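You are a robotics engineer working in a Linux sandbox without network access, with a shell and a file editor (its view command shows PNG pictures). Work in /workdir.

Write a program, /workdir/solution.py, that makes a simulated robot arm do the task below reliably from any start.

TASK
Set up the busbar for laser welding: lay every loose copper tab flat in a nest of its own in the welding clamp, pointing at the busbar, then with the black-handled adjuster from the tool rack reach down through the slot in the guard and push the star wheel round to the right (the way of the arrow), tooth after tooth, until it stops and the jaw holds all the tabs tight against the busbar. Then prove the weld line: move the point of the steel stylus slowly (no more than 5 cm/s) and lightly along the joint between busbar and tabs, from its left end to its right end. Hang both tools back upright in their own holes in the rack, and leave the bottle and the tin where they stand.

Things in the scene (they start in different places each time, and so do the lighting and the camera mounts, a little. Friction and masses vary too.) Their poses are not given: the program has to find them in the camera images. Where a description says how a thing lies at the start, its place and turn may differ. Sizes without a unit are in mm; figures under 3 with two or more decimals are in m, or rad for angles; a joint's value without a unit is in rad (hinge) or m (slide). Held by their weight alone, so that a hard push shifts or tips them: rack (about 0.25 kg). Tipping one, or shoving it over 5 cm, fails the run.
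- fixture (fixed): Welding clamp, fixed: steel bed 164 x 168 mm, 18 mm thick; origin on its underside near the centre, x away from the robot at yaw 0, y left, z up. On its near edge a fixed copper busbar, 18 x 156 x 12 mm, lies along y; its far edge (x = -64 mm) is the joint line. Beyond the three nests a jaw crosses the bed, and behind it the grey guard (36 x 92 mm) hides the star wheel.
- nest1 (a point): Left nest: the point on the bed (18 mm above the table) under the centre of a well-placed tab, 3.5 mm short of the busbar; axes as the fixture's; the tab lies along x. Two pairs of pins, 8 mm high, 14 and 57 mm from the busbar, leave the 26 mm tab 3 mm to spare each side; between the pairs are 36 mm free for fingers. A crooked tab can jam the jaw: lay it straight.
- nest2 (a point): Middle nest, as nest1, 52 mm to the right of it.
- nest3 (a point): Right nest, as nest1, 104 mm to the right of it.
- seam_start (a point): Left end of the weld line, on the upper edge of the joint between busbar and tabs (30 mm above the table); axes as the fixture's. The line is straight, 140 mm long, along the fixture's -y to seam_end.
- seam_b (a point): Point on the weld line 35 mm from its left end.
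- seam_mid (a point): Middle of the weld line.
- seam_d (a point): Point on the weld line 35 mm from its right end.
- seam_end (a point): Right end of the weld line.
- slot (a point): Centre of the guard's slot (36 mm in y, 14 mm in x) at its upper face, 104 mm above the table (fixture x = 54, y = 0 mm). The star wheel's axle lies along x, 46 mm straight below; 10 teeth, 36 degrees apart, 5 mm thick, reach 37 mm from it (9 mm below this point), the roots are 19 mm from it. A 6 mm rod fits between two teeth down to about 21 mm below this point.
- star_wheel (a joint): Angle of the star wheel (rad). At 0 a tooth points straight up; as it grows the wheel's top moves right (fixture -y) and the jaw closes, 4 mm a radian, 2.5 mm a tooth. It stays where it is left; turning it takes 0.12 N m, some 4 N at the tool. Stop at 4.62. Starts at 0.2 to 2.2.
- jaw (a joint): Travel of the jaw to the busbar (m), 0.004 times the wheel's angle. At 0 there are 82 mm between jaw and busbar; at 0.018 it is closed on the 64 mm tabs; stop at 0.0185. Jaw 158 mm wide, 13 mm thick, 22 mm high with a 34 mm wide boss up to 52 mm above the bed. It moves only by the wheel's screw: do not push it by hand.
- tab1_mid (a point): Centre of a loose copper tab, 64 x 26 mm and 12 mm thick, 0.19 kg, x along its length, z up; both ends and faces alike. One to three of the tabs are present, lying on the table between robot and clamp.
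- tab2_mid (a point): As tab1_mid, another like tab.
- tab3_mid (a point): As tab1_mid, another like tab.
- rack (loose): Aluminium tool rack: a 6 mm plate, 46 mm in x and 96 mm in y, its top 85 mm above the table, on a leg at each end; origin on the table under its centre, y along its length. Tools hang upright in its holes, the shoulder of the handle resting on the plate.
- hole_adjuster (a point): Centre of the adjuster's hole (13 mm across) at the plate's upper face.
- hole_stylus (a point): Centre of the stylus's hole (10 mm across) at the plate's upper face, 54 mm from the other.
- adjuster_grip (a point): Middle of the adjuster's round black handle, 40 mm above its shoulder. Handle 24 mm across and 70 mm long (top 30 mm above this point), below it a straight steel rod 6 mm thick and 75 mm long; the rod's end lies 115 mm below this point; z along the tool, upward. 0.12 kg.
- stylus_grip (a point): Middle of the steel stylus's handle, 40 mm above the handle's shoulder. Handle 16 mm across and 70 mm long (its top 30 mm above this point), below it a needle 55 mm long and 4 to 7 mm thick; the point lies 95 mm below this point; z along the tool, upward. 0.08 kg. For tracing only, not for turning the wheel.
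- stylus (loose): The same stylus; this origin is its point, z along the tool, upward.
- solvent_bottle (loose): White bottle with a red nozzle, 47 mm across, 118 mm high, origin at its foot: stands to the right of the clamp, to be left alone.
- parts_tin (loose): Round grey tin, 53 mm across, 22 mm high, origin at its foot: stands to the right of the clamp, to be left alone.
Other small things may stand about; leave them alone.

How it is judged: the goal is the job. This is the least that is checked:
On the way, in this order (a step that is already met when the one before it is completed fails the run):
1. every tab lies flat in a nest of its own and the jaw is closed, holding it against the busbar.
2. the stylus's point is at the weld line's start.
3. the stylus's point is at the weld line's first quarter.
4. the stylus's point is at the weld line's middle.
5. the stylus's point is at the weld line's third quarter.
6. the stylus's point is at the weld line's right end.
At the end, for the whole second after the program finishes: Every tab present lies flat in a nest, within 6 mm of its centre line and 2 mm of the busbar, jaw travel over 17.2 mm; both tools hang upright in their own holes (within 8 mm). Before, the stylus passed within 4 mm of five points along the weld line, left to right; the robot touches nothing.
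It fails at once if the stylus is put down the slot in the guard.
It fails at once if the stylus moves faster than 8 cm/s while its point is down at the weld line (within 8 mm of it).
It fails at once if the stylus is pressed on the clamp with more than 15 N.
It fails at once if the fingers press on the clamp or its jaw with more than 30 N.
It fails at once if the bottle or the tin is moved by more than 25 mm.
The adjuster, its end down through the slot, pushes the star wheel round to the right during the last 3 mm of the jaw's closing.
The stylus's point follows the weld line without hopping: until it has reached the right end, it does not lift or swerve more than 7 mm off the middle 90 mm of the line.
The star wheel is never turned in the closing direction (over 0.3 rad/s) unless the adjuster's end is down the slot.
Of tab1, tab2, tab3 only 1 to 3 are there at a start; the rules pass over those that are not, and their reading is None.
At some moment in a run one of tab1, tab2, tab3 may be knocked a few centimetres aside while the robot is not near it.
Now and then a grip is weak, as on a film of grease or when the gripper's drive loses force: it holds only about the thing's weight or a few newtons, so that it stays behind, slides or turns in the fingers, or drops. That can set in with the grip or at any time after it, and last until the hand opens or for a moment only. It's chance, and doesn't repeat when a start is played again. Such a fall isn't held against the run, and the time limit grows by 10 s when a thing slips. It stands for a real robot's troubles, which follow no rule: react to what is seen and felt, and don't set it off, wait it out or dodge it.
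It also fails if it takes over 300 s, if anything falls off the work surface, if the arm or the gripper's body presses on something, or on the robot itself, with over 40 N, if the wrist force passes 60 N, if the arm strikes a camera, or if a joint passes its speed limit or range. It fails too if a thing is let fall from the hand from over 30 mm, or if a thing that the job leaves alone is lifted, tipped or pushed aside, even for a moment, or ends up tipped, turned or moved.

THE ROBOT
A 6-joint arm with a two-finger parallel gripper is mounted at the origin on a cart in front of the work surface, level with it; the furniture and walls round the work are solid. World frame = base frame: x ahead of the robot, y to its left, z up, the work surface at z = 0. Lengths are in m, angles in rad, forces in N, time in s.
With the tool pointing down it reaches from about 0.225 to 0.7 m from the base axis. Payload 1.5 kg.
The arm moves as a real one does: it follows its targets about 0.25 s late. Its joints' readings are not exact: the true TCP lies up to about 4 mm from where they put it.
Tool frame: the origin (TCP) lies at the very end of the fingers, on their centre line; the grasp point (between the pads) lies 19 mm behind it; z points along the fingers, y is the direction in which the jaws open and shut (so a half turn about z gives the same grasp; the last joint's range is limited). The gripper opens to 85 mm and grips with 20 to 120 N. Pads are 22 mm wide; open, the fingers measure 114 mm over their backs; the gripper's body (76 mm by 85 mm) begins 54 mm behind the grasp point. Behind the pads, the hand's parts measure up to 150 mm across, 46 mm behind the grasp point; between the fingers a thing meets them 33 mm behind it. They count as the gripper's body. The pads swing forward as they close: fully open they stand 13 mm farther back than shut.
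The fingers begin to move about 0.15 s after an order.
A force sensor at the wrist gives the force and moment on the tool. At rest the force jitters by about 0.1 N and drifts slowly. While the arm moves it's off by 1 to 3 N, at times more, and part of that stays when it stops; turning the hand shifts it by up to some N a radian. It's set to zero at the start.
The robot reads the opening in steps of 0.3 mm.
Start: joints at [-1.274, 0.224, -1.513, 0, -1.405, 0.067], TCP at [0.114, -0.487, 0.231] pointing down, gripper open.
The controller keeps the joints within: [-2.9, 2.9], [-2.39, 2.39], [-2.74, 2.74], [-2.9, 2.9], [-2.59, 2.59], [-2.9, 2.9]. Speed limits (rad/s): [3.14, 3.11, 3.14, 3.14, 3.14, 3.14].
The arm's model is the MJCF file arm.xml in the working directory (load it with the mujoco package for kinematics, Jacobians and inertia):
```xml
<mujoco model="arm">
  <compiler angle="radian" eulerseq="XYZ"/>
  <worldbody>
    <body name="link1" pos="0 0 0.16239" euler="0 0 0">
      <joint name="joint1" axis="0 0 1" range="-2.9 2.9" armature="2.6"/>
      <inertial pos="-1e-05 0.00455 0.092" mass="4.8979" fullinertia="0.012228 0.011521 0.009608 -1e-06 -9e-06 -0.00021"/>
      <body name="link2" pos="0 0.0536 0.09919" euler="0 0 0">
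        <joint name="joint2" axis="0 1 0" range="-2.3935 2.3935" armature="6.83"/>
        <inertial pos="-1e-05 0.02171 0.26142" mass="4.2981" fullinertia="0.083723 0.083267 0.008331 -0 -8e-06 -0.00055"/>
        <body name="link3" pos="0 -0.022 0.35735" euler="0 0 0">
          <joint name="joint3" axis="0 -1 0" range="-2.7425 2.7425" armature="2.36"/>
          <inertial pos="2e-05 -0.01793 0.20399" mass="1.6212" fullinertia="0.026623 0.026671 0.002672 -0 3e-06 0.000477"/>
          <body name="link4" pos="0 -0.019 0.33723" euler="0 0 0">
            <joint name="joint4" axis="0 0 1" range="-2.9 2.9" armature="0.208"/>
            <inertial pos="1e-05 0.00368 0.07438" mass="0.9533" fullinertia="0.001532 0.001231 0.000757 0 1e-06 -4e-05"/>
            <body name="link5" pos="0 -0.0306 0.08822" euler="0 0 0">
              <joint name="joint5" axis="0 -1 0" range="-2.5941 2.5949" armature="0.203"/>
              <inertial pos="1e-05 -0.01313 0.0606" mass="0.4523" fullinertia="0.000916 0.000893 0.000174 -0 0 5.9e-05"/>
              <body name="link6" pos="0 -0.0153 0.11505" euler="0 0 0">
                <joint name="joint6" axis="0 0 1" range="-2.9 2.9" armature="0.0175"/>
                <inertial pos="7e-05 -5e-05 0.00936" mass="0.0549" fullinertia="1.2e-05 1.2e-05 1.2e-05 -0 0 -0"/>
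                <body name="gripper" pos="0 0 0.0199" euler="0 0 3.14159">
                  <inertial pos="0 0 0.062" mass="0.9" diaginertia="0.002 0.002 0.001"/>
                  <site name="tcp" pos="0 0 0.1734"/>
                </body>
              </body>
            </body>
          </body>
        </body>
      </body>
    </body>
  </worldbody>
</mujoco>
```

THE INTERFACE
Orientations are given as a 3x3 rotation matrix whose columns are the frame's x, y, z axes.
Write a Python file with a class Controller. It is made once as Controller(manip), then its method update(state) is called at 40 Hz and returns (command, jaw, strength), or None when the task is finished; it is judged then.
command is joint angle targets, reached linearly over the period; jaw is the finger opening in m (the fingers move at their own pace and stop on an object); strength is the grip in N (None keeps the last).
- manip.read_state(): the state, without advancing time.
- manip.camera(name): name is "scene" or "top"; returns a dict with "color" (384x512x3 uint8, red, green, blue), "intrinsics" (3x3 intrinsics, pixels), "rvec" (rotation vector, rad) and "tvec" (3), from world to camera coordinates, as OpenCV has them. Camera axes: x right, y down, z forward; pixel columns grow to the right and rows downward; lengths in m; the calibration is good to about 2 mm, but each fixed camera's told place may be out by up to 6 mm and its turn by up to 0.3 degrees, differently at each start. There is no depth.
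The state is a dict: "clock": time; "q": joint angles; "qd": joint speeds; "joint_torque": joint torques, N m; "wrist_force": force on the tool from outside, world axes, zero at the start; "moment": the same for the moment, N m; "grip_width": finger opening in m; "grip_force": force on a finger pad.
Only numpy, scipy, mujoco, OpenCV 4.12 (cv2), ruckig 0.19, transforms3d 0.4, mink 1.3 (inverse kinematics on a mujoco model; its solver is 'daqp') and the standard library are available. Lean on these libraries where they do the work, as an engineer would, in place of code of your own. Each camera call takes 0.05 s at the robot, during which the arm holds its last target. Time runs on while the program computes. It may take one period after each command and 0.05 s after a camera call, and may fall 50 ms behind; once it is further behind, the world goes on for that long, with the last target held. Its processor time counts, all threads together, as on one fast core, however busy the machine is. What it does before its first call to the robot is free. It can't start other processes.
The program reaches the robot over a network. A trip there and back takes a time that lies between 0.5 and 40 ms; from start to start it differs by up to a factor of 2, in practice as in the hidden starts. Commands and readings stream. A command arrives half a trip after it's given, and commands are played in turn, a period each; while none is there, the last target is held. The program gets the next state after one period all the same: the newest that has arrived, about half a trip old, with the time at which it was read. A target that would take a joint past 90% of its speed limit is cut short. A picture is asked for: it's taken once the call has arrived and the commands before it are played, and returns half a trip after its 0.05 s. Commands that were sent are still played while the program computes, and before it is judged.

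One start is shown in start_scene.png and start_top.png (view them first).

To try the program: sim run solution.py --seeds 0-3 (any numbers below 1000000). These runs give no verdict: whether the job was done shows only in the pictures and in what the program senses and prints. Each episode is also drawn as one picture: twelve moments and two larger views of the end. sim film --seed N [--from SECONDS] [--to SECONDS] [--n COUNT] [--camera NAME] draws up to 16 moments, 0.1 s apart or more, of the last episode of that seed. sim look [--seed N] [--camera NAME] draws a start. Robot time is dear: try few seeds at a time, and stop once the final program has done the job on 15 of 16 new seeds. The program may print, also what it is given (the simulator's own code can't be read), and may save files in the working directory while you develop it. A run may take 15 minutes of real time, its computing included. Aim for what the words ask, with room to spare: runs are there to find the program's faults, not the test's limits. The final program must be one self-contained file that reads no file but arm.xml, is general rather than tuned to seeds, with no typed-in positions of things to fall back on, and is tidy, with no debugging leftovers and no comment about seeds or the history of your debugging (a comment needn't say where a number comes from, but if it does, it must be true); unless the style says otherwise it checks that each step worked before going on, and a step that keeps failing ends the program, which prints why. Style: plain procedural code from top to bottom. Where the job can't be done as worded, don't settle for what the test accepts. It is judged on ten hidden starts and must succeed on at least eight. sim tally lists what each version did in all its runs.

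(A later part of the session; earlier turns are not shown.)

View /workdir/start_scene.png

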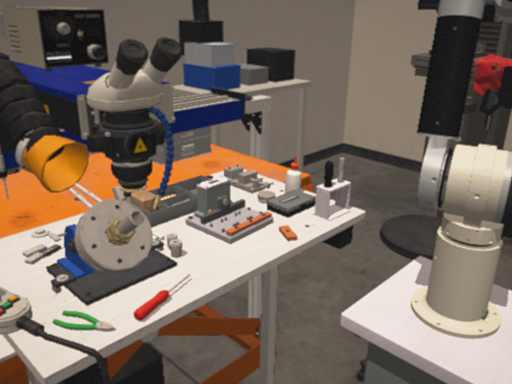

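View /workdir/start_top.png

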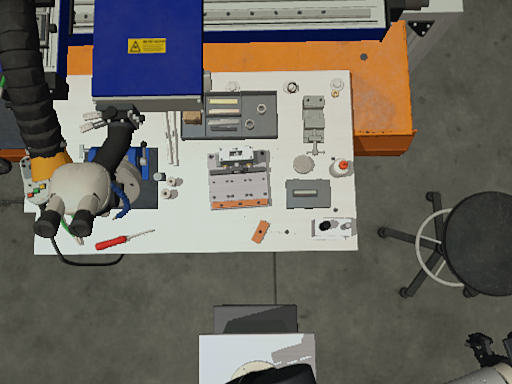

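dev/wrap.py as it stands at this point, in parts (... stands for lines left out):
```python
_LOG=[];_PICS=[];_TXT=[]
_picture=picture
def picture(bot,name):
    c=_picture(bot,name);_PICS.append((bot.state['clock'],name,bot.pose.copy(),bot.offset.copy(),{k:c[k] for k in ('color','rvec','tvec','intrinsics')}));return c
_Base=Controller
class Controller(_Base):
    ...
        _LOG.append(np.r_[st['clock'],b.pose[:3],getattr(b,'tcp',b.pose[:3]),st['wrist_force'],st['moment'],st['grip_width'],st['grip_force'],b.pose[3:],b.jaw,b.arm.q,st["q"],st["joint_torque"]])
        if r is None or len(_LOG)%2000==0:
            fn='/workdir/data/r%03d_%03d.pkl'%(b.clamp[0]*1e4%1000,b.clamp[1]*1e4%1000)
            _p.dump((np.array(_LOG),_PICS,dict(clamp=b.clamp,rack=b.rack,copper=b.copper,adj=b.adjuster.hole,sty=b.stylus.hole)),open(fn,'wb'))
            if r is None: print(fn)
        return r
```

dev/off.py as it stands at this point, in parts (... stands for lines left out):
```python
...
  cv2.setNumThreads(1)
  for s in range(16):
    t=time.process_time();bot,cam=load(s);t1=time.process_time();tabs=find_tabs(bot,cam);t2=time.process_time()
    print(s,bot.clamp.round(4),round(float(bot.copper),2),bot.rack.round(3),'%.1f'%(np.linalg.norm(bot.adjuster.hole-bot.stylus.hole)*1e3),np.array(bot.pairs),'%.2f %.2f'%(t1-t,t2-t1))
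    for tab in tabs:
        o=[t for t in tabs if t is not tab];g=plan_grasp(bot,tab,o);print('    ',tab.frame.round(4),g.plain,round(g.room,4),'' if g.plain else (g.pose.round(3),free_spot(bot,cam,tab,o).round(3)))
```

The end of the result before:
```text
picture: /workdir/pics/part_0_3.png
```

```bash
cd /workdir; cp solution.py dev/v1.py; python - <<'E'
s=open('solution.py').read()
head=s[:s.index('# ---------------------------------------------------------------- moving and feeling')]
head=head.replace('''Positions are kept in the world as the top camera sees it. `bot.offset`, found by touching the
clamp, takes them to the arm's own coordinates.''','''Positions are kept in the world as the top camera sees it. `bot.world`, found by touching the
clamp, takes them to the arm's own coordinates.''')
head=head.replace('''class Failure(Exception):
    """A step that keeps failing; it ends the program."""
''','''class Failure(Exception):
    """A step that keeps failing; it ends the program."""


class Setback(Exception):
    """A step that went wrong and may be tried again."""
''')
head=head.replace("BUSBAR_FRONT, SEAM_X, SEAM_HALF = -0.082, -0.064, 0.070","BUSBAR_FRONT, BUSBAR_HALF, SEAM_X, SEAM_HALF = -0.082, 0.078, -0.064, 0.070")
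head=head.replace('''DARK_SPOTS = np.array(
    [(x, y + side * 0.019, 0.022) for x in (-0.050, -0.007) for y in NEST_YS for side in (-1, 1)]
''','''PINS = [(x, y + side * 0.019) for x in (-0.050, -0.007) for y in NEST_YS for side in (-1, 1)]
DARK_SPOTS = np.array(
    [(x, y, 0.022) for x, y in PINS]
''')
head=head.replace("TOOL_GRIP_Z = 0.111                             # height of the fingertips on a racked tool","""TOOL_GRIP_Z = 0.111                             # height of the fingertips on a racked tool
TOOL_OPENING = 0.048
TIP_CARRY_Z = HANDLE_TOP + 0.015                # a carried tool's tip clears the other tool""")
head=head.replace('''        hole = window(project(cam, np.r_[frame[:2], floor + TAB_THICK]), 1)
        face = project(cam, to_world(frame, [(x, 0, floor + TAB_THICK) for x in (-0.02, -0.012, 0.012, 0.02)]))
        if sample(cam["grey"], hole).min() > 0.75 * sample(cam["grey"], face).min():
            continue
''','''        middle = window(project(cam, np.r_[frame[:2], floor + TAB_THICK]), 3)
        hole = np.clip(0.8 - sample(cam["copper"], middle) / bot.copper, 0, 1)
        hole *= sample(cam["grey"], middle) < 0.85 * np.median(sample(cam["grey"], middle))
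        if hole.sum() < 1:
            continue
        if floor:                               # the busbar and the jaw blur the ends of a tab on the bed
            frame[:2] = unproject(cam, hole @ middle / hole.sum(), floor + TAB_THICK)
''')
head=head.replace('''    bot.pairs = sorted(round(p[0], 2) for p in pairs)
''','')
head+='''def register_scene(bot, cam):
    """The pixel shift that makes the scene camera agree with the top camera about the busbar."""
    corners = [(x, y, z) for x in (BUSBAR_FRONT, SEAM_X) for y in (-BUSBAR_HALF, BUSBAR_HALF)
               for z in (BED_Z, BUSBAR_Z)]
    outline = project(cam, to_world(bot.clamp, corners))
    hull = cv2.convexHull(outline.astype(np.float32))
    pixels = window(outline.mean(0), 36)
    depth = np.array([cv2.pointPolygonTest(hull, tuple(pixel), True) for pixel in pixels])
    pixels, depth = pixels[depth > -3], depth[depth > -3]
    model = np.clip(0.5 + depth / 1.5, 0, 1)
    model -= model.mean()
    copper = np.clip(cam["copper"], 0, 0.3)

    def cost(shift):
        return -sample(copper, pixels + shift) @ model

    return polish(cost, min(window(np.zeros(2), 8), key=cost), 0.5)[0]


def see_held_tool(bot, tool, cam):
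    """The held tool's tip in the hand's frame and its tilt, from what has changed in the scene picture."""
    change = np.linalg.norm(cam["color"].astype(np.float32) - bot.backdrop["color"], axis=2)
    change = np.clip(change / 70, 0, 1)
    tilt, aside, along = np.meshgrid(np.radians(np.arange(-50, 50.1, 1)), np.arange(-0.012, 0.0121, 0.001),
                                     np.arange(0.03, 0.18, 0.001), indexing="ij")
    matrix = hand_matrix(bot.pose)

    def local(off_axis):
        """Points along each possible line of the tool, which turns about the middle of the pads."""
        x = (aside + off_axis) * np.cos(tilt) + along * np.sin(tilt)
        return np.stack([x, 0 * x, along * np.cos(tilt) - (aside + off_axis) * np.sin(tilt) - 0.019], -1)

    def seen(off_axis):
        return sample(change, project(cam, bot.tcp + local(off_axis) @ matrix.T) + bot.scene_shift)

    ridge = seen(0.0) - np.maximum(seen(-0.008), seen(0.008))
    total = np.cumsum(ridge, axis=-1)
    rod, beyond = 45, 12                        # samples on the rod and past its tip
    on_rod = (total[..., rod:-beyond] - total[..., :-rod - beyond]) / rod
    near_tip = (total[..., rod:-beyond] - total[..., rod - beyond:-2 * beyond]) / beyond
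    past_tip = (total[..., rod + beyond:] - total[..., rod:-beyond]) / beyond
    score = on_rod + near_tip - np.abs(past_tip)
    i, j, k = np.unravel_index(score.argmax(), score.shape)
    return local(0.0)[i, j, k + rod], tilt[i, j, k], score.max()


'''
body='''# ---------------------------------------------------------------- moving and feeling

def measured_pose(bot):
    bot.data.qpos[:] = bot.state["q"]
    mujoco.mj_kinematics(bot.model, bot.data)
    site = bot.data.site("tcp")
    place = to_frame(bot.world, site.xpos - UP * bot.table_z)
    return np.r_[place, np.arctan2(site.xmat[3], site.xmat[0]) - bot.world[2], 0.0]


def tick(bot, pose):
    """Command a hand pose for one period."""
    bot.pose = np.array(pose, float)
    place = to_world(bot.world, bot.pose[:3]) + UP * bot.table_z
    matrix = hand_matrix(bot.pose + [0, 0, 0, bot.world[2], 0])
    bot.task.set_target(mink.SE3.from_rotation_and_translation(mink.SO3.from_matrix(matrix), place))
    for _ in range(2):
        bot.arm.integrate_inplace(mink.solve_ik(bot.arm, [bot.task], 1.0, "daqp", damping=1e-9), 1.0)
    yield bot.arm.q.copy(), bot.jaw, bot.strength
    bot.tcp = measured_pose(bot)[:3]
    bot.forces.append(np.array(bot.state["wrist_force"]))


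def force(bot, periods=1):
    return np.mean(list(bot.forces)[-periods:], axis=0)


def wait(bot, seconds):
    for _ in range(round(seconds / DT)):
        yield from tick(bot, bot.pose)


def settle(bot, tolerance=0.001):
    for _ in range(round(1.2 / DT)):
        yield from tick(bot, bot.pose)
        if np.linalg.norm(bot.tcp - bot.pose[:3]) < tolerance and np.abs(bot.state["qd"]).max() < 0.03:
            break


def shifted(pose, shift):
    return pose + np.r_[shift, 0.0, 0.0]


def at_height(pose, z):
    return np.r_[pose[:2], z, pose[3:]]


def clamp_pose(bot, x, y, z, turn=0.0):
    return np.r_[to_world(bot.clamp, [x, y, z]), bot.clamp[2] + turn, 0.0]


def path(start, goal, speed):
    """The poses of a straight, jerk-limited move, one a period."""
    change = goal - start
    length = max(np.linalg.norm(change[:3]), 0.2 * abs(change[3]), 0.4 * abs(change[4]), 1e-6)
    limits = ruckig.InputParameter(1)
    limits.current_position, limits.target_position = [0.0], [length]
    limits.max_velocity, limits.max_acceleration, limits.max_jerk = [speed], [0.9], [9.0]
    profile = ruckig.Trajectory(1)
    ruckig.Ruckig(1).calculate(limits, profile)
    times = np.minimum(np.arange(DT, profile.duration + DT, DT), profile.duration)
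    return [start + change * profile.at_time(t)[0][0] / length for t in times]


def move(bot, goal, speed=0.35):
    for pose in path(bot.pose, goal, speed):
        yield from tick(bot, pose)


def travel(bot, goal, height, speed=0.35):
    """Up to at least this height, across, and down to the goal."""
    height = max(height, goal[2])
    if bot.pose[2] < height - 0.001:
        yield from move(bot, at_height(bot.pose, height), speed)
        yield from wait(bot, 0.125)
    yield from move(bot, at_height(goal, height), speed)
    if goal[2] < height:
        yield from wait(bot, 0.125)
        yield from move(bot, goal, min(speed, 0.25))


def feel(bot, direction, distance, speed, threshold=2.0):
    """Move until something resists. Returns how far the hand got until then, or None if nothing did."""
    yield from settle(bot)
    yield from wait(bot, 0.1)
    rest, start = force(bot, 5), bot.pose
    goal = shifted(start, direction * distance)
    bot.peak = 0.0
    for pose in path(start, goal, speed) + [goal] * 14:
        yield from tick(bot, pose)
        bot.peak = max(bot.peak, (rest - force(bot, 1 if threshold >= 1.5 else 3)) @ direction)
        if bot.peak > threshold:
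            reached = (bot.tcp - start[:3]) @ direction
            yield from tick(bot, shifted(start, direction * (reached - 0.0003)))
            return reached
    return None


def probe(bot, expected, direction, margin, speed, height, what, threshold=2.0):
    """Touch a face of the clamp at about the expected hand pose. Returns how much farther on it lies."""
    yield from travel(bot, shifted(expected, -direction * margin), height)
    reached = yield from feel(bot, direction, 2 * margin, speed, threshold)
    yield from move(bot, shifted(bot.pose, -direction * 0.004), 0.04)
    if reached is None:
        raise Setback(f"{what} was not felt where it should be")
    return reached - margin


def set_jaw(bot, opening, speed=0.06):
    """Ramp the fingers to an opening and wait until they stand."""
    start = bot.state["grip_width"]
    for bot.jaw in np.linspace(start, opening, int(abs(opening - start) / speed / DT) + 2)[1:]:
        yield from tick(bot, bot.pose)
    yield from wait(bot, 0.2)
    for _ in range(10):
        before = bot.state["grip_width"]
        yield from wait(bot, 0.1)
        if abs(bot.state["grip_width"] - before) < 0.0005:
            break


def holds(bot, width):
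    return abs(bot.state["grip_width"] - width) < 0.005


def safe_height(bot, pose):
    """How high the empty hand must be to come to this pose or leave it."""
    return SAFE_Z if np.linalg.norm(pose[:2] - bot.rack[:2]) < 0.17 else 0.12


def look(bot):
    """Get out of the way and take the top picture."""
    yield from move(bot, at_height(bot.pose, max(bot.pose[2], safe_height(bot, bot.pose))))
    yield from move(bot, PARK, 0.4)
    yield from settle(bot, 0.01)
    return picture(bot, "top")


# ---------------------------------------------------------------- calibration

def calibrate(bot):
    """Touch the busbar with the edges of the shut pads, to tie the arm's coordinates to the camera's."""
    ahead, right = axis(bot.clamp, 1, 0), axis(bot.clamp, 0, -1)
    middle, front = (BUSBAR_FRONT + SEAM_X) / 2, BUSBAR_FRONT - PAD_HALF_WIDTH
    bot.jaw = 0.0
    dz = -(yield from probe(bot, clamp_pose(bot, middle - 0.004, -0.026, BUSBAR_Z), -UP, 0.008, 0.005,
                            bot.pose[2], "the busbar's top"))
    side, over = BUSBAR_Z + dz - 0.006, BUSBAR_Z + dz + 0.012
    dx_right = yield from probe(bot, clamp_pose(bot, front, -0.055, side), ahead, 0.019, 0.009,
                                over, "the busbar's front")
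    turn = (yield from probe(bot, clamp_pose(bot, front + dx_right, 0.055, side), ahead, 0.006, 0.006,
                             over, "the busbar's front")) / -0.11
    dx = dx_right - turn * 0.055
    end = clamp_pose(bot, middle + dx, BUSBAR_HALF + PAD_HALF_WIDTH, side, np.pi / 2)
    dy = -(yield from probe(bot, end, right, 0.019, 0.009, over, "the busbar's left end"))

    seen = to_world(bot.clamp, [middle, 0])
    felt = to_world(bot.clamp, [middle + dx, dy])
    bot.world, bot.table_z = np.r_[felt - rot2(turn) @ seen, turn], dz
    bot.pose = np.r_[to_frame(bot.world, bot.pose[:3] - UP * dz), bot.pose[3] - turn, 0.0]
    say(bot, f"arm and camera differ by {np.round(np.array([dx, dy, dz]) * 1000, 1)} mm"
             f" and {np.degrees(turn):.2f} degrees")


# ---------------------------------------------------------------- tabs

def hand_outline(opening):
    """Points on the hand's outside, in the tool frame."""
    tip = opening / 2
    sections = [(0.0, 0.011, tip + 0.0145), (0.036, 0.012, tip + 0.016), (0.05, 0.015, tip + 0.03),
                (0.062, 0.018, tip + 0.033), (0.10, 0.019, 0.069)]      # height, half sizes in x and y
    heights = np.arange(0, 0.12, 0.006)
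    wide, long = (np.interp(heights, *np.array(sections)[:, [0, k]].T) for k in (1, 2))
    fingers = [(sx * w, sy * (l - inward), -h) for h, w, l in zip(heights, wide, long)
               for sx in (-1, -0.5, 0, 0.5, 1) for sy in (-1, 1) for inward in (0, 0.007, 0.014, 0.021)]
    body = [(0.040 * np.cos(a), 0.044 * np.sin(a), -h)
            for a in np.arange(0, 2 * np.pi, np.pi / 10) for h in (0.073, 0.085, 0.1, 0.13)]
    return np.array(fingers + body)


def clearance(bot, pose, outline, others):
    """The least distance from the hand to the clamp, the rack, the tools and the other tabs."""
    points = pose[:3] + outline @ hand_matrix(pose).T
    blocks = [(bot.clamp, (-0.002, 0), (0.083, 0.084), BED_Z),          # frame, centre, half size, top
              (bot.clamp, (-0.073, 0), (0.009, BUSBAR_HALF), BUSBAR_Z),
              (bot.clamp, (0.02, 0), (0.011, 0.079), 0.040),
              (bot.clamp, (0.02, 0), (0.011, 0.017), 0.070),
              (bot.clamp, (SLOT_X, 0), (0.018, GUARD_HALF), GUARD_Z),
              (bot.rack, (0, 0), (0.025, 0.048), PLATE_Z),
              (bot.rack, (0, 0), (0.012, 0.039), HANDLE_TOP)]
    blocks += [(t.frame, (0, 0), (TAB_LENGTH / 2, TAB_WIDTH / 2), t.floor + TAB_THICK) for t in others]
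    if on_bed(bot, pose[:2]):
        blocks += [(bot.clamp, pin, (0.0035, 0.0035), BED_Z + 0.008) for pin in PINS]
    return min(box_distance(to_frame(frame, points), [*centre, -1], [*half, top + 1]).min()
               for frame, centre, half, top in blocks)


def plan_grasp(bot, tab, others):
    """The best grasp: upright across the tab's middle if there is room, else one to move it clear with."""
    grasps = []
    for width, opening, turn in ((TAB_WIDTH, TAB_OPENING, 0.0), (TAB_LENGTH, 0.078, np.pi / 2)):
        outline = hand_outline(opening)
        drawn_back = 0.006 if turn else 0.0     # wide open pads stand behind the TCP
        yaw = fold(tab.frame[2] + turn - bot.clamp[2]) + bot.clamp[2]
        for pitch, along, rise in product((0.0, -0.25, 0.25), (0.0,) if turn else (0.0, -0.016, 0.016),
                                          (0.0, 0.007, 0.012) if tab.floor else (0.0,)):
            z = tab.floor + TAB_GRIP_Z + rise + abs(pitch) * PAD_HALF_WIDTH
            pose = np.r_[to_world(tab.frame, [along, 0, z]), yaw, pitch]
            plain = not (turn or pitch or along or rise)
            room = min(clearance(bot, pose, outline, others), 0.002 if tab.floor else 0.006)
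            merit = room + 0.003 * plain - 0.0004 * abs(pitch) - 0.01 * abs(along) - 0.05 * rise
            grasps.append(SimpleNamespace(tab=tab, pose=at_height(pose, z - drawn_back), opening=opening,
                                          width=width, plain=plain, merit=merit))
    return max(grasps, key=lambda grasp: grasp.merit)


def free_spot(bot, cam, tab, others):
    """A place on the bare table, near the tab, where it could be grasped with room to spare."""
    white = np.percentile(cam["grey"], 90)
    footprint = window(np.zeros(2), 4) / 4 * [TAB_LENGTH / 2 + 0.006, TAB_WIDTH / 2 + 0.015]
    outline = hand_outline(0.055)
    spots = []
    for step in window(np.zeros(2), 10) * 0.02:
        frame = tab.frame + np.r_[step, 0]
        points = to_world(frame, footprint)
        if to_frame(bot.clamp, points)[:, 0].max() > BUSBAR_FRONT - 0.003 and on_bed(bot, points).any():
            continue
        own = box_distance(to_frame(tab.frame, points), 0, [TAB_LENGTH / 2, TAB_WIDTH / 2]) < 0.005
        pixels = project(cam, np.c_[points, np.zeros(len(points))])
        bare = (sample(cam["grey"], pixels) > 0.55 * white) & (sample(cam["copper"], pixels) < bot.copper / 2)
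        if (bare | own).mean() > 0.98 and to_frame(bot.clamp, frame[:2])[0] < -0.05:
            room = clearance(bot, np.r_[frame[:2], TAB_GRIP_Z, frame[2], 0], outline, others)
            spots.append((min(room, 0.015) - 0.05 * np.linalg.norm(step), frame[:2]))
    if not spots:
        raise Failure("there is no free place to put a tab down")
    return max(spots, key=lambda spot: spot[0])[1]


def lift_tab(bot, grasp):
    bot.jaw, bot.strength = grasp.opening, 20 if grasp.tab.floor else 30
    yield from travel(bot, shifted(grasp.pose, UP * 0.014), safe_height(bot, grasp.pose))
    reached = yield from feel(bot, -UP, 0.014, 0.01 if grasp.tab.floor else 0.014, 3.0)
    if reached is not None:
        if reached < 0.01:
            raise Setback("the fingers came down on something beside the tab")
        yield from move(bot, shifted(bot.pose, UP * 0.003), 0.04)
    yield from set_jaw(bot, grasp.width - 0.01, 0.08)
    if not holds(bot, grasp.width):
        raise Setback("the tab is not between the fingers")
    yield from move(bot, shifted(bot.pose, UP * 0.006), 0.05)


def lower_tab(bot, grasp, goal, height):
    """Carry the tab over a hand pose and feel it down. Returns how far above that pose it came to rest."""
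    yield from travel(bot, shifted(goal, UP * 0.016), height, 0.25)
    if not holds(bot, grasp.width):
        raise Setback("the tab has slipped from the fingers")
    reached = yield from feel(bot, -UP, 0.025, 0.01)
    if reached is None:
        raise Setback("the tab was not felt to touch down")
    return 0.016 - reached


def move_tab(bot, cam, grasp, others):
    """Take a tab to a free nest or, if it is not held fit for that or does not go in, to the bare table."""
    yield from lift_tab(bot, grasp)
    if grasp.plain:
        taken = [to_frame(bot.clamp, tab.frame[:2])[1] for tab in others if tab.floor]
        nest = max(NEST_YS, key=lambda y: min([0.04] + [abs(y - other) for other in taken]))
        for aside in (0.0, 0.0025, -0.0025):
            goal = clamp_pose(bot, NEST_X, nest + aside, BED_Z + TAB_GRIP_Z)
            if (yield from lower_tab(bot, grasp, goal, goal[2] + 0.016 if aside else TAB_CARRY_Z)) < 0.005:
                return
            say(bot, "the tab does not go down into its nest")
    spot = free_spot(bot, cam, grasp.tab, others)
    goal = shifted(grasp.pose, np.r_[spot - grasp.tab.frame[:2], -grasp.tab.floor])
    yield from lower_tab(bot, grasp, goal, TAB_CARRY_Z if on_bed(bot, bot.pose[:2]) else 0.045)


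def seat_tabs(bot):
    """Lay loose tabs in free nests until the camera shows all of them seated."""
    for _ in range(10):
        cam = yield from look(bot)
        tabs = find_tabs(bot, cam)
        bot.tab_count = max(bot.tab_count, len(tabs))
        loose = [tab for tab in tabs if tab.nest is None]
        say(bot, f"{len(tabs) - len(loose)} of {bot.tab_count} tabs seated")
        if len(tabs) == bot.tab_count and not loose:
            return
        if not loose:
            raise Failure("a tab is out of sight")
        grasps = [plan_grasp(bot, tab, [other for other in tabs if other is not tab]) for tab in loose]
        grasp = max(grasps, key=lambda g: (g.tab.floor, g.merit, g.pose[1]))
        try:
            yield from move_tab(bot, cam, grasp, [tab for tab in tabs if tab is not grasp.tab])
        except Setback as setback:
            say(bot, setback)
        yield from set_jaw(bot, grasp.opening, 0.08)
        yield from move(bot, shifted(bot.pose, UP * 0.012), 0.06)
    raise Failure("the tabs could not be seated in their nests")


# ---------------------------------------------------------------- holding tools

def tool_pose(tool, point, yaw, lean=0.0):
    """The hand pose that puts the held tool's tip at a point, the tool upright or leaning."""
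    pose = np.r_[point, yaw, tool.tilt + lean]
    return shifted(pose, -hand_matrix(pose) @ tool.tip)


def tip_pose(bot, tool, x, y, z, lean=0.0):
    return tool_pose(tool, to_world(bot.clamp, [x, y, z]), bot.clamp[2], lean)


def rack_pose(bot, tool, z):
    """The tool's tip at this height on its hole's axis, the fingers shutting across the rack."""
    return tool_pose(tool, np.r_[tool.hole, z], bot.rack[2] + np.pi / 2)


def take_tool(bot, tool):
    tool.tip, tool.tilt = np.array([0.0, 0.0, TOOL_GRIP_Z - PLATE_Z + tool.length]), 0.0
    pose = rack_pose(bot, tool, PLATE_Z - tool.length)
    bot.jaw, bot.strength = TOOL_OPENING, tool.strength
    yield from travel(bot, at_height(pose, HANDLE_TOP + 0.012), SAFE_Z)
    yield from move(bot, pose, 0.08)
    yield from settle(bot)
    yield from set_jaw(bot, 2 * tool.radius - 0.01)
    yield from move(bot, rack_pose(bot, tool, PLATE_Z + 0.003), 0.05)
    yield from move(bot, rack_pose(bot, tool, TIP_CARRY_Z))


def inspect_tool(bot, tool):
    """Show the held tool to the scene camera. Returns whether it still sits in the hand as believed."""
    point = to_world(bot.clamp, [-0.05, -0.03, TIP_CARRY_Z])
    view = point - bot.backdrop["eye"]
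    pose = tool_pose(tool, point, np.arctan2(view[1], view[0]) + np.pi / 2)
    yield from travel(bot, pose, pose[2])
    yield from settle(bot, 0.002)
    tip, tilt, score = see_held_tool(bot, tool, picture(bot, "scene"))
    say(bot, f"inspect {np.round((tip - tool.tip) * 1000, 1)} tilt {np.degrees(tilt):.1f} score {score:.2f} w {bot.state['grip_width']:.4f}")
    return True


def hang_tool(bot, tool):
    across, along = axis(bot.rack, 1, 0), axis(bot.rack, 0, 1)
    above = rack_pose(bot, tool, PLATE_Z + 0.007)
    yield from travel(bot, above, rack_pose(bot, tool, TIP_CARRY_Z)[2])
    for a, b in [(0, 0), (0, 1), (0, -1), (1, 0), (-1, 0), (0, 2), (0, -2), (1, 1), (1, -1), (-1, 1), (-1, -1)]:
        yield from move(bot, shifted(above, (a * across + b * along) * 0.004), 0.05)
        if (yield from feel(bot, -UP, 0.014, 0.009, 1.0)) is None:
            break
        say(bot, f"the {tool.name}'s tip is on the plate, beside its hole")
        yield from move(bot, at_height(bot.pose, above[2]), 0.05)
    else:
        raise Failure(f"the {tool.name}'s hole was not found")
    bot.strength = 30
    seat = rack_pose(bot, tool, PLATE_Z - tool.length)[2]
    if (yield from feel(bot, -UP, bot.pose[2] - seat - 0.005, 0.03, 3.0)) is None:
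        yield from feel(bot, -UP, 0.012, 0.007)
    say(bot, f"hung {(bot.pose[2]-seat)*1000:.1f}")
    yield from set_jaw(bot, TOOL_OPENING)
    yield from move(bot, at_height(bot.pose, HANDLE_TOP + 0.012), 0.1)


def use_tool(bot, tool, work):
    """Take a tool, do the work with it and hang it back. Returns the top picture afterwards."""
    for _ in range(3):
        bot.backdrop = picture(bot, "scene")
        yield from take_tool(bot, tool)
        done = False
        try:
            if not holds(bot, 2 * tool.radius):
                raise Setback(f"the {tool.name} did not come along")
            if not (yield from inspect_tool(bot, tool)):
                raise Setback(f"the {tool.name} has slipped in the fingers")
            yield from work(bot, tool)
            done = True
        except Setback as setback:
            say(bot, setback)
        if holds(bot, 2 * tool.radius):
            yield from inspect_tool(bot, tool)
            yield from hang_tool(bot, tool)
        cam = yield from look(bot)
        place, match = fit_handle(cam, tool.hole, tool)
        say(bot, f"{tool.name} {np.round((place - tool.hole) * 1000, 1)} {match:.2f}")
        if match < 0.55 or np.linalg.norm(place - tool.hole) > 0.008:
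            raise Failure(f"the {tool.name} is not in the rack")
        if done:
            return cam
    raise Failure(f"the work with the {tool.name} keeps failing")


# ---------------------------------------------------------------- closing the jaw

def turn_wheel(bot, tool):
    """Push the star wheel to the right, a tooth a stroke, until it stops."""
    ahead, right = axis(bot.clamp, 1, 0), axis(bot.clamp, 0, -1)
    dx = yield from probe(bot, tip_pose(bot, tool, GUARD_FRONT - 0.003, 0.03, GUARD_Z - 0.01), ahead,
                          0.008, 0.007, tip_pose(bot, tool, 0, 0, GUARD_Z + 0.02)[2], "the guard's front", 1.2)
    over = tip_pose(bot, tool, 0, 0, GUARD_Z + 0.009)[2]
    dy = -(yield from probe(bot, tip_pose(bot, tool, SLOT_X + dx, GUARD_HALF + 0.003, GUARD_Z - 0.01), right,
                            0.006, 0.007, over, "the guard's side", 1.2))
    dz = -(yield from probe(bot, tip_pose(bot, tool, SLOT_X + dx, 0.03, GUARD_Z), -UP,
                            0.006, 0.006, over, "the guard's top"))
    say(bot, f"rod {dx*1000:.1f} {dy*1000:.1f} {dz*1000:.1f}")

    def in_slot(y, depth):
        return tip_pose(bot, tool, SLOT_X + dx, y + dy, GUARD_Z + dz - depth)

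    entry, end, clear, deep = 0.0115, -0.0125, 0.004, 0.018
    yield from move(bot, in_slot(entry, -0.004), 0.1)
    if (yield from feel(bot, -UP, 0.004 + clear, 0.01)) is not None:
        raise Setback("the adjuster does not go into the slot")
    for stroke in range(10):
        for y in (entry, 0.0):                  # where a tooth stands under the entry, the middle is a gap
            yield from move(bot, in_slot(y, clear), 0.08)
            if (yield from feel(bot, -UP, deep - clear, 0.02 if stroke else 0.009, 3.0)) is None:
                break
            yield from move(bot, in_slot(y, clear), 0.05)
        else:
            raise Setback("the adjuster finds no gap between the teeth")
        stopped = yield from feel(bot, right, y - end, 0.022, 11.0)
        pushed = bot.peak
        yield from move(bot, shifted(bot.pose, -right * 0.003), 0.05)
        yield from move(bot, at_height(bot.pose, in_slot(0, -0.01 if stopped else clear)[2]), 0.06)
        if stopped:
            say(bot, f"the wheel has stopped, in stroke {stroke + 1}")
            return
        if pushed < 2.0:
            raise Setback("the adjuster met no tooth")
    raise Setback("the wheel does not come to a stop")


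def check_clamped(bot, cam):
    tabs = find_tabs(bot, cam)
    gaps = [to_frame(bot.clamp, tab.frame[:2])[0] - TAB_LENGTH / 2 - SEAM_X for tab in tabs]
    say(bot, f"gaps between tabs and busbar: {np.round(np.array(gaps) * 1000, 1)} mm")
    return len(tabs) == bot.tab_count and all(tab.nest is not None for tab in tabs) and max(gaps) < 0.002


# ---------------------------------------------------------------- proving the weld line

def trace_seam(bot, tool):
    """Draw the stylus's point along the joint, left to right, with a light touch.

    A joint that reverses sticks for a moment, enough to drive the point into the copper. So the
    stylus tips over steadily as it goes, which keeps shoulder and elbow turning one way, and it
    lands while already moving.
    """
    ahead, right = axis(bot.clamp, 1, 0), axis(bot.clamp, 0, -1)
    outward = np.sign(to_world(bot.clamp, [SEAM_X, 0, 0]) @ right)
    run_in, run_out, speed, press = 0.024, 0.003, 0.02, 2.0

    def point(x, y, z):
        return tip_pose(bot, tool, x, y, z, -outward * 0.07 * y / SEAM_HALF)

    front = tip_pose(bot, tool, BUSBAR_FRONT - 0.002, -SEAM_HALF, BUSBAR_Z - 0.006)
    dx = yield from probe(bot, front, ahead, 0.009, 0.005, front[2] + 0.05, "the busbar's front", 1.0)
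    top, margin, tops = BUSBAR_Z, 0.006, []
    for y in (-SEAM_HALF, SEAM_HALF):
        expected = point(SEAM_X - 0.009 + dx, y, top)
        top -= yield from probe(bot, expected, -UP, margin, 0.0025, expected[2] + (0.02 if tops else 0.008),
                                "the busbar's top", 1.2)
        tops.append(top)
        margin = 0.004
    say(bot, f"stylus dx {dx*1000:.1f} tops {np.round(np.array(tops)*1000, 2)}")

    def on_line(y, lift):
        return point(SEAM_X - 0.0005 + dx, y, np.interp(y, [-SEAM_HALF, SEAM_HALF], tops) + lift)

    yield from travel(bot, on_line(SEAM_HALF + run_in, 0.002), bot.pose[2], 0.05)
    yield from settle(bot)
    yield from wait(bot, 0.2)
    rest, lift, pressed = force(bot, 8), 0.0, []
    for y in np.arange(SEAM_HALF + run_in, -SEAM_HALF - run_out, -speed * DT):
        hover = 0.002 * np.clip((y - SEAM_HALF - 0.002) / (run_in - 0.002), 0, 1)
        if y < SEAM_HALF - 0.004:
            pressed.append((force(bot, 2) - rest)[2])
            lift = np.clip(lift + (pressed[-1] - press) * 0.00007 * DT, -0.0006, 0.002)
        yield from tick(bot, on_line(y, hover + lift))
    yield from wait(bot, 0.15)
    yield from move(bot, shifted(bot.pose, UP * 0.014), 0.03)
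    say(bot, f"weld line traced with {np.median(pressed):.1f} N, at most {max(pressed):.1f} N")


# ---------------------------------------------------------------- the job

def job(bot):
    cam = picture(bot, "top")
    bot.clamp, bot.copper = find_clamp(cam)
    bot.scene_shift = register_scene(bot, picture(bot, "scene"))
    find_rack(bot, cam)
    bot.tab_count = max(len(find_tabs(bot, cam)), 1)
    yield from calibrate(bot)
    yield from seat_tabs(bot)
    cam = yield from use_tool(bot, bot.adjuster, turn_wheel)
    if not check_clamped(bot, cam):
        raise Failure("the wheel has stopped but the tabs are not tight against the busbar")
    yield from use_tool(bot, bot.stylus, trace_seam)
    say(bot, "done")


def make_bot(manip):
    model = mujoco.MjModel.from_xml_path("arm.xml")
    bot = SimpleNamespace(
        manip=manip, model=model, data=mujoco.MjData(model), arm=mink.Configuration(model),
        task=mink.FrameTask("tcp", "site", position_cost=1.0, orientation_cost=0.3),
        world=np.zeros(3), table_z=0.0, forces=deque(maxlen=40), jaw=0.085, strength=60,
        adjuster=SimpleNamespace(name="adjuster", radius=0.012, length=0.075, strength=100,
                                 shine=0.15, seen_top=0.151),
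        stylus=SimpleNamespace(name="stylus", radius=0.008, length=0.055, strength=70,
                               shine=1.0, seen_top=HANDLE_TOP))
    bot.state = manip.read_state()
    bot.arm.update(np.array(bot.state["q"]))
    bot.pose = measured_pose(bot)
    return bot


class Controller:
    def __init__(self, manip):
        cv2.setNumThreads(1)
        self.bot = make_bot(manip)
        self.steps = job(self.bot)

    def update(self, state):
        self.bot.state = state
        try:
            return next(self.steps, None)
        except (Failure, Setback) as reason:
            say(self.bot, f"giving up: {reason}")
            return None
'''
head=head.replace("from types import","from itertools import product\nfrom types import")
open('solution.py','w').write(head+body)
w=open('dev/wrap.py').read()
w=w.replace("bot.offset.copy()","getattr(bot,'tcp',None)").replace("sty=b.stylus.hole)","sty=b.stylus.hole,shift=b.scene_shift)")
w+='''
_ft=find_tabs
def find_tabs(bot,cam):
    tabs=_ft(bot,cam)
    say(bot,'   '+str([(np.round(to_frame(bot.clamp, t.frame[:2]) * 1000, 1).tolist(), round(float(np.degrees(fold(t.frame[2] - bot.clamp[2]))), 1)) for t in tabs]))
    return tabs
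'''
open('dev/wrap.py','w').write(w)
o=open('dev/off.py').read()
o=o.replace("np.array(bot.pairs)","register_scene(bot,picture(bot,'scene')).round(1)").replace("round(g.room,4)","round(g.merit,4)")
open('dev/off.py','w').write(o)
E
OMP_NUM_THREADS=1 OPENBLAS_NUM_THREADS=1 python dev/off.py
```

```text
0 [ 0.5855  0.0921 -0.1141] 0.33 [ 0.432 -0.205  0.141] 54.7 [4. 1.] 1.23 1.91
     [ 0.434  -0.0497  0.036 ] True 0.009 
     [ 0.4285  0.0606 -0.2259] True 0.009 
     [0.4171 0.1726 1.0917] True 0.009 
1 [0.5792 0.0807 0.108 ] 0.35 [ 0.426 -0.168 -0.044] 55.0 [-1.  0.] 2.64 2.74
     [ 0.4243  0.0303 -0.1419] True 0.009 
     [ 0.4203 -0.0335 -0.1342] True 0.009 
     [ 0.411   0.1898 -1.4914] True 0.009 
2 [ 0.556   0.0293 -0.0973] 0.36 [ 0.436 -0.191 -0.268] 54.7 [0. 4.] 0.94 0.93
     [0.445  0.1961 0.3973] True 0.009 
3 [0.4877 0.0267 0.019 ] 0.32 [ 0.426 -0.23  -0.2  ] 54.0 [-4.  0.] 1.22 1.48
     [0.446  0.1639 0.5222] True 0.009 
4 [ 0.5809  0.0525 -0.1023] 0.3 [ 0.425 -0.202 -0.195] 54.1 [-3. -1.] 0.91 0.82
     [0.4427 0.2197 0.203 ] True 0.009 
     [ 0.4241 -0.1008  0.3248] False 0.006 (array([ 0.424, -0.101, -0.003, -1.246,  0.   ]), array([ 0.424, -0.061]))
     [ 0.418   0.0391 -0.45  ] True 0.009 
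5 [ 0.5848  0.0539 -0.0539] 0.32 [ 0.42  -0.203 -0.271] 54.1 [-3. -1.] 0.87 0.70
     [0.4274 0.0543 0.0122] True 0.009 
     [ 0.4166  0.1422 -1.1259] True 0.009 
     [ 0.4237 -0.0334  0.2478] True 0.009 
6 [ 0.5554  0.0244 -0.0272] 0.23 [ 0.44  -0.186 -0.092] 54.4 [-2. -2.] 1.00 0.94
     [0.5235 0.1678 0.1877] True 0.009 
7 [ 0.5809  0.0849 -0.0653] 0.38 [ 0.429 -0.184  0.202] 55.2 [1. 2.] 1.08 1.19
     [ 0.4265 -0.0266  0.141 ] True 0.009 
     [0.4207 0.2383 0.2425] True 0.009 
     [0.4307 0.0677 0.799 ] True 0.009 
8 [0.5602 0.076  0.0696] 0.33 [ 0.438 -0.206 -0.069] 54.9 [-3. -2.] 1.22 0.80
     [ 0.4192 -0.0982 -0.1197] False 0.006 (array([ 0.419, -0.098, -0.003,  1.451,  0.   ]), array([ 0.419, -0.058]))
     [ 0.4181  0.0697 -1.0123] True 0.009 
     [0.4242 0.1699 1.1235] True 0.009 
9 [0.5937 0.0276 0.063 ] 0.33 [ 0.435 -0.141  0.263] 54.4 [3. 1.] 1.03 0.71
     [ 0.4333  0.1183 -0.1925] True 0.009 
10 [ 0.5513  0.029  -0.0891] 0.28 [ 0.436 -0.219  0.209] 54.3 [ 1. -1.] 0.37 0.69
     [0.4124 0.1178 1.4637] True 0.009 
11 [ 0.5655  0.0362 -0.1128] 0.34 [ 0.415 -0.183 -0.219] 54.4 [-3.  0.] 0.24 0.90
     [0.424  0.0624 0.0126] True 0.009 
     [ 0.4141 -0.0326 -0.1769] True 0.009 
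     [0.4636 0.195  0.5549] True 0.009 
12 [ 0.5812  0.1025 -0.0829] 0.34 [ 0.426 -0.206 -0.227] 54.7 [ 3. -2.] 0.67 0.68
     [0.4365 0.229  0.3891] True 0.009 
     [ 0.4256  0.0479 -0.1268] True 0.009 
     [ 0.4152 -0.0702 -1.5965] True 0.009 
13 [ 0.5903  0.0463 -0.0599] 0.29 [ 0.425 -0.18  -0.296] 55.0 [2. 0.] 0.80 0.84
     [0.4416 0.0497 1.3984] True 0.009 
     [ 0.4489  0.1371 -0.2988] True 0.009 
     [ 0.4367 -0.0408  0.2931] True 0.009 
14 [0.5553 0.0709 0.0919] 0.33 [ 0.422 -0.11   0.139] 54.5 [-1.  0.] 0.84 0.68
     [ 0.4211  0.0183 -1.6098] True 0.009 
15 [ 0.5832  0.0591 -0.1034] 0.24 [ 0.419 -0.185 -0.082] 54.9 [3. 1.] 0.69 0.86
     [ 0.4221  0.106  -0.1691] True 0.009 
     [ 0.4349 -0.0347 -1.5948] True 0.009
```

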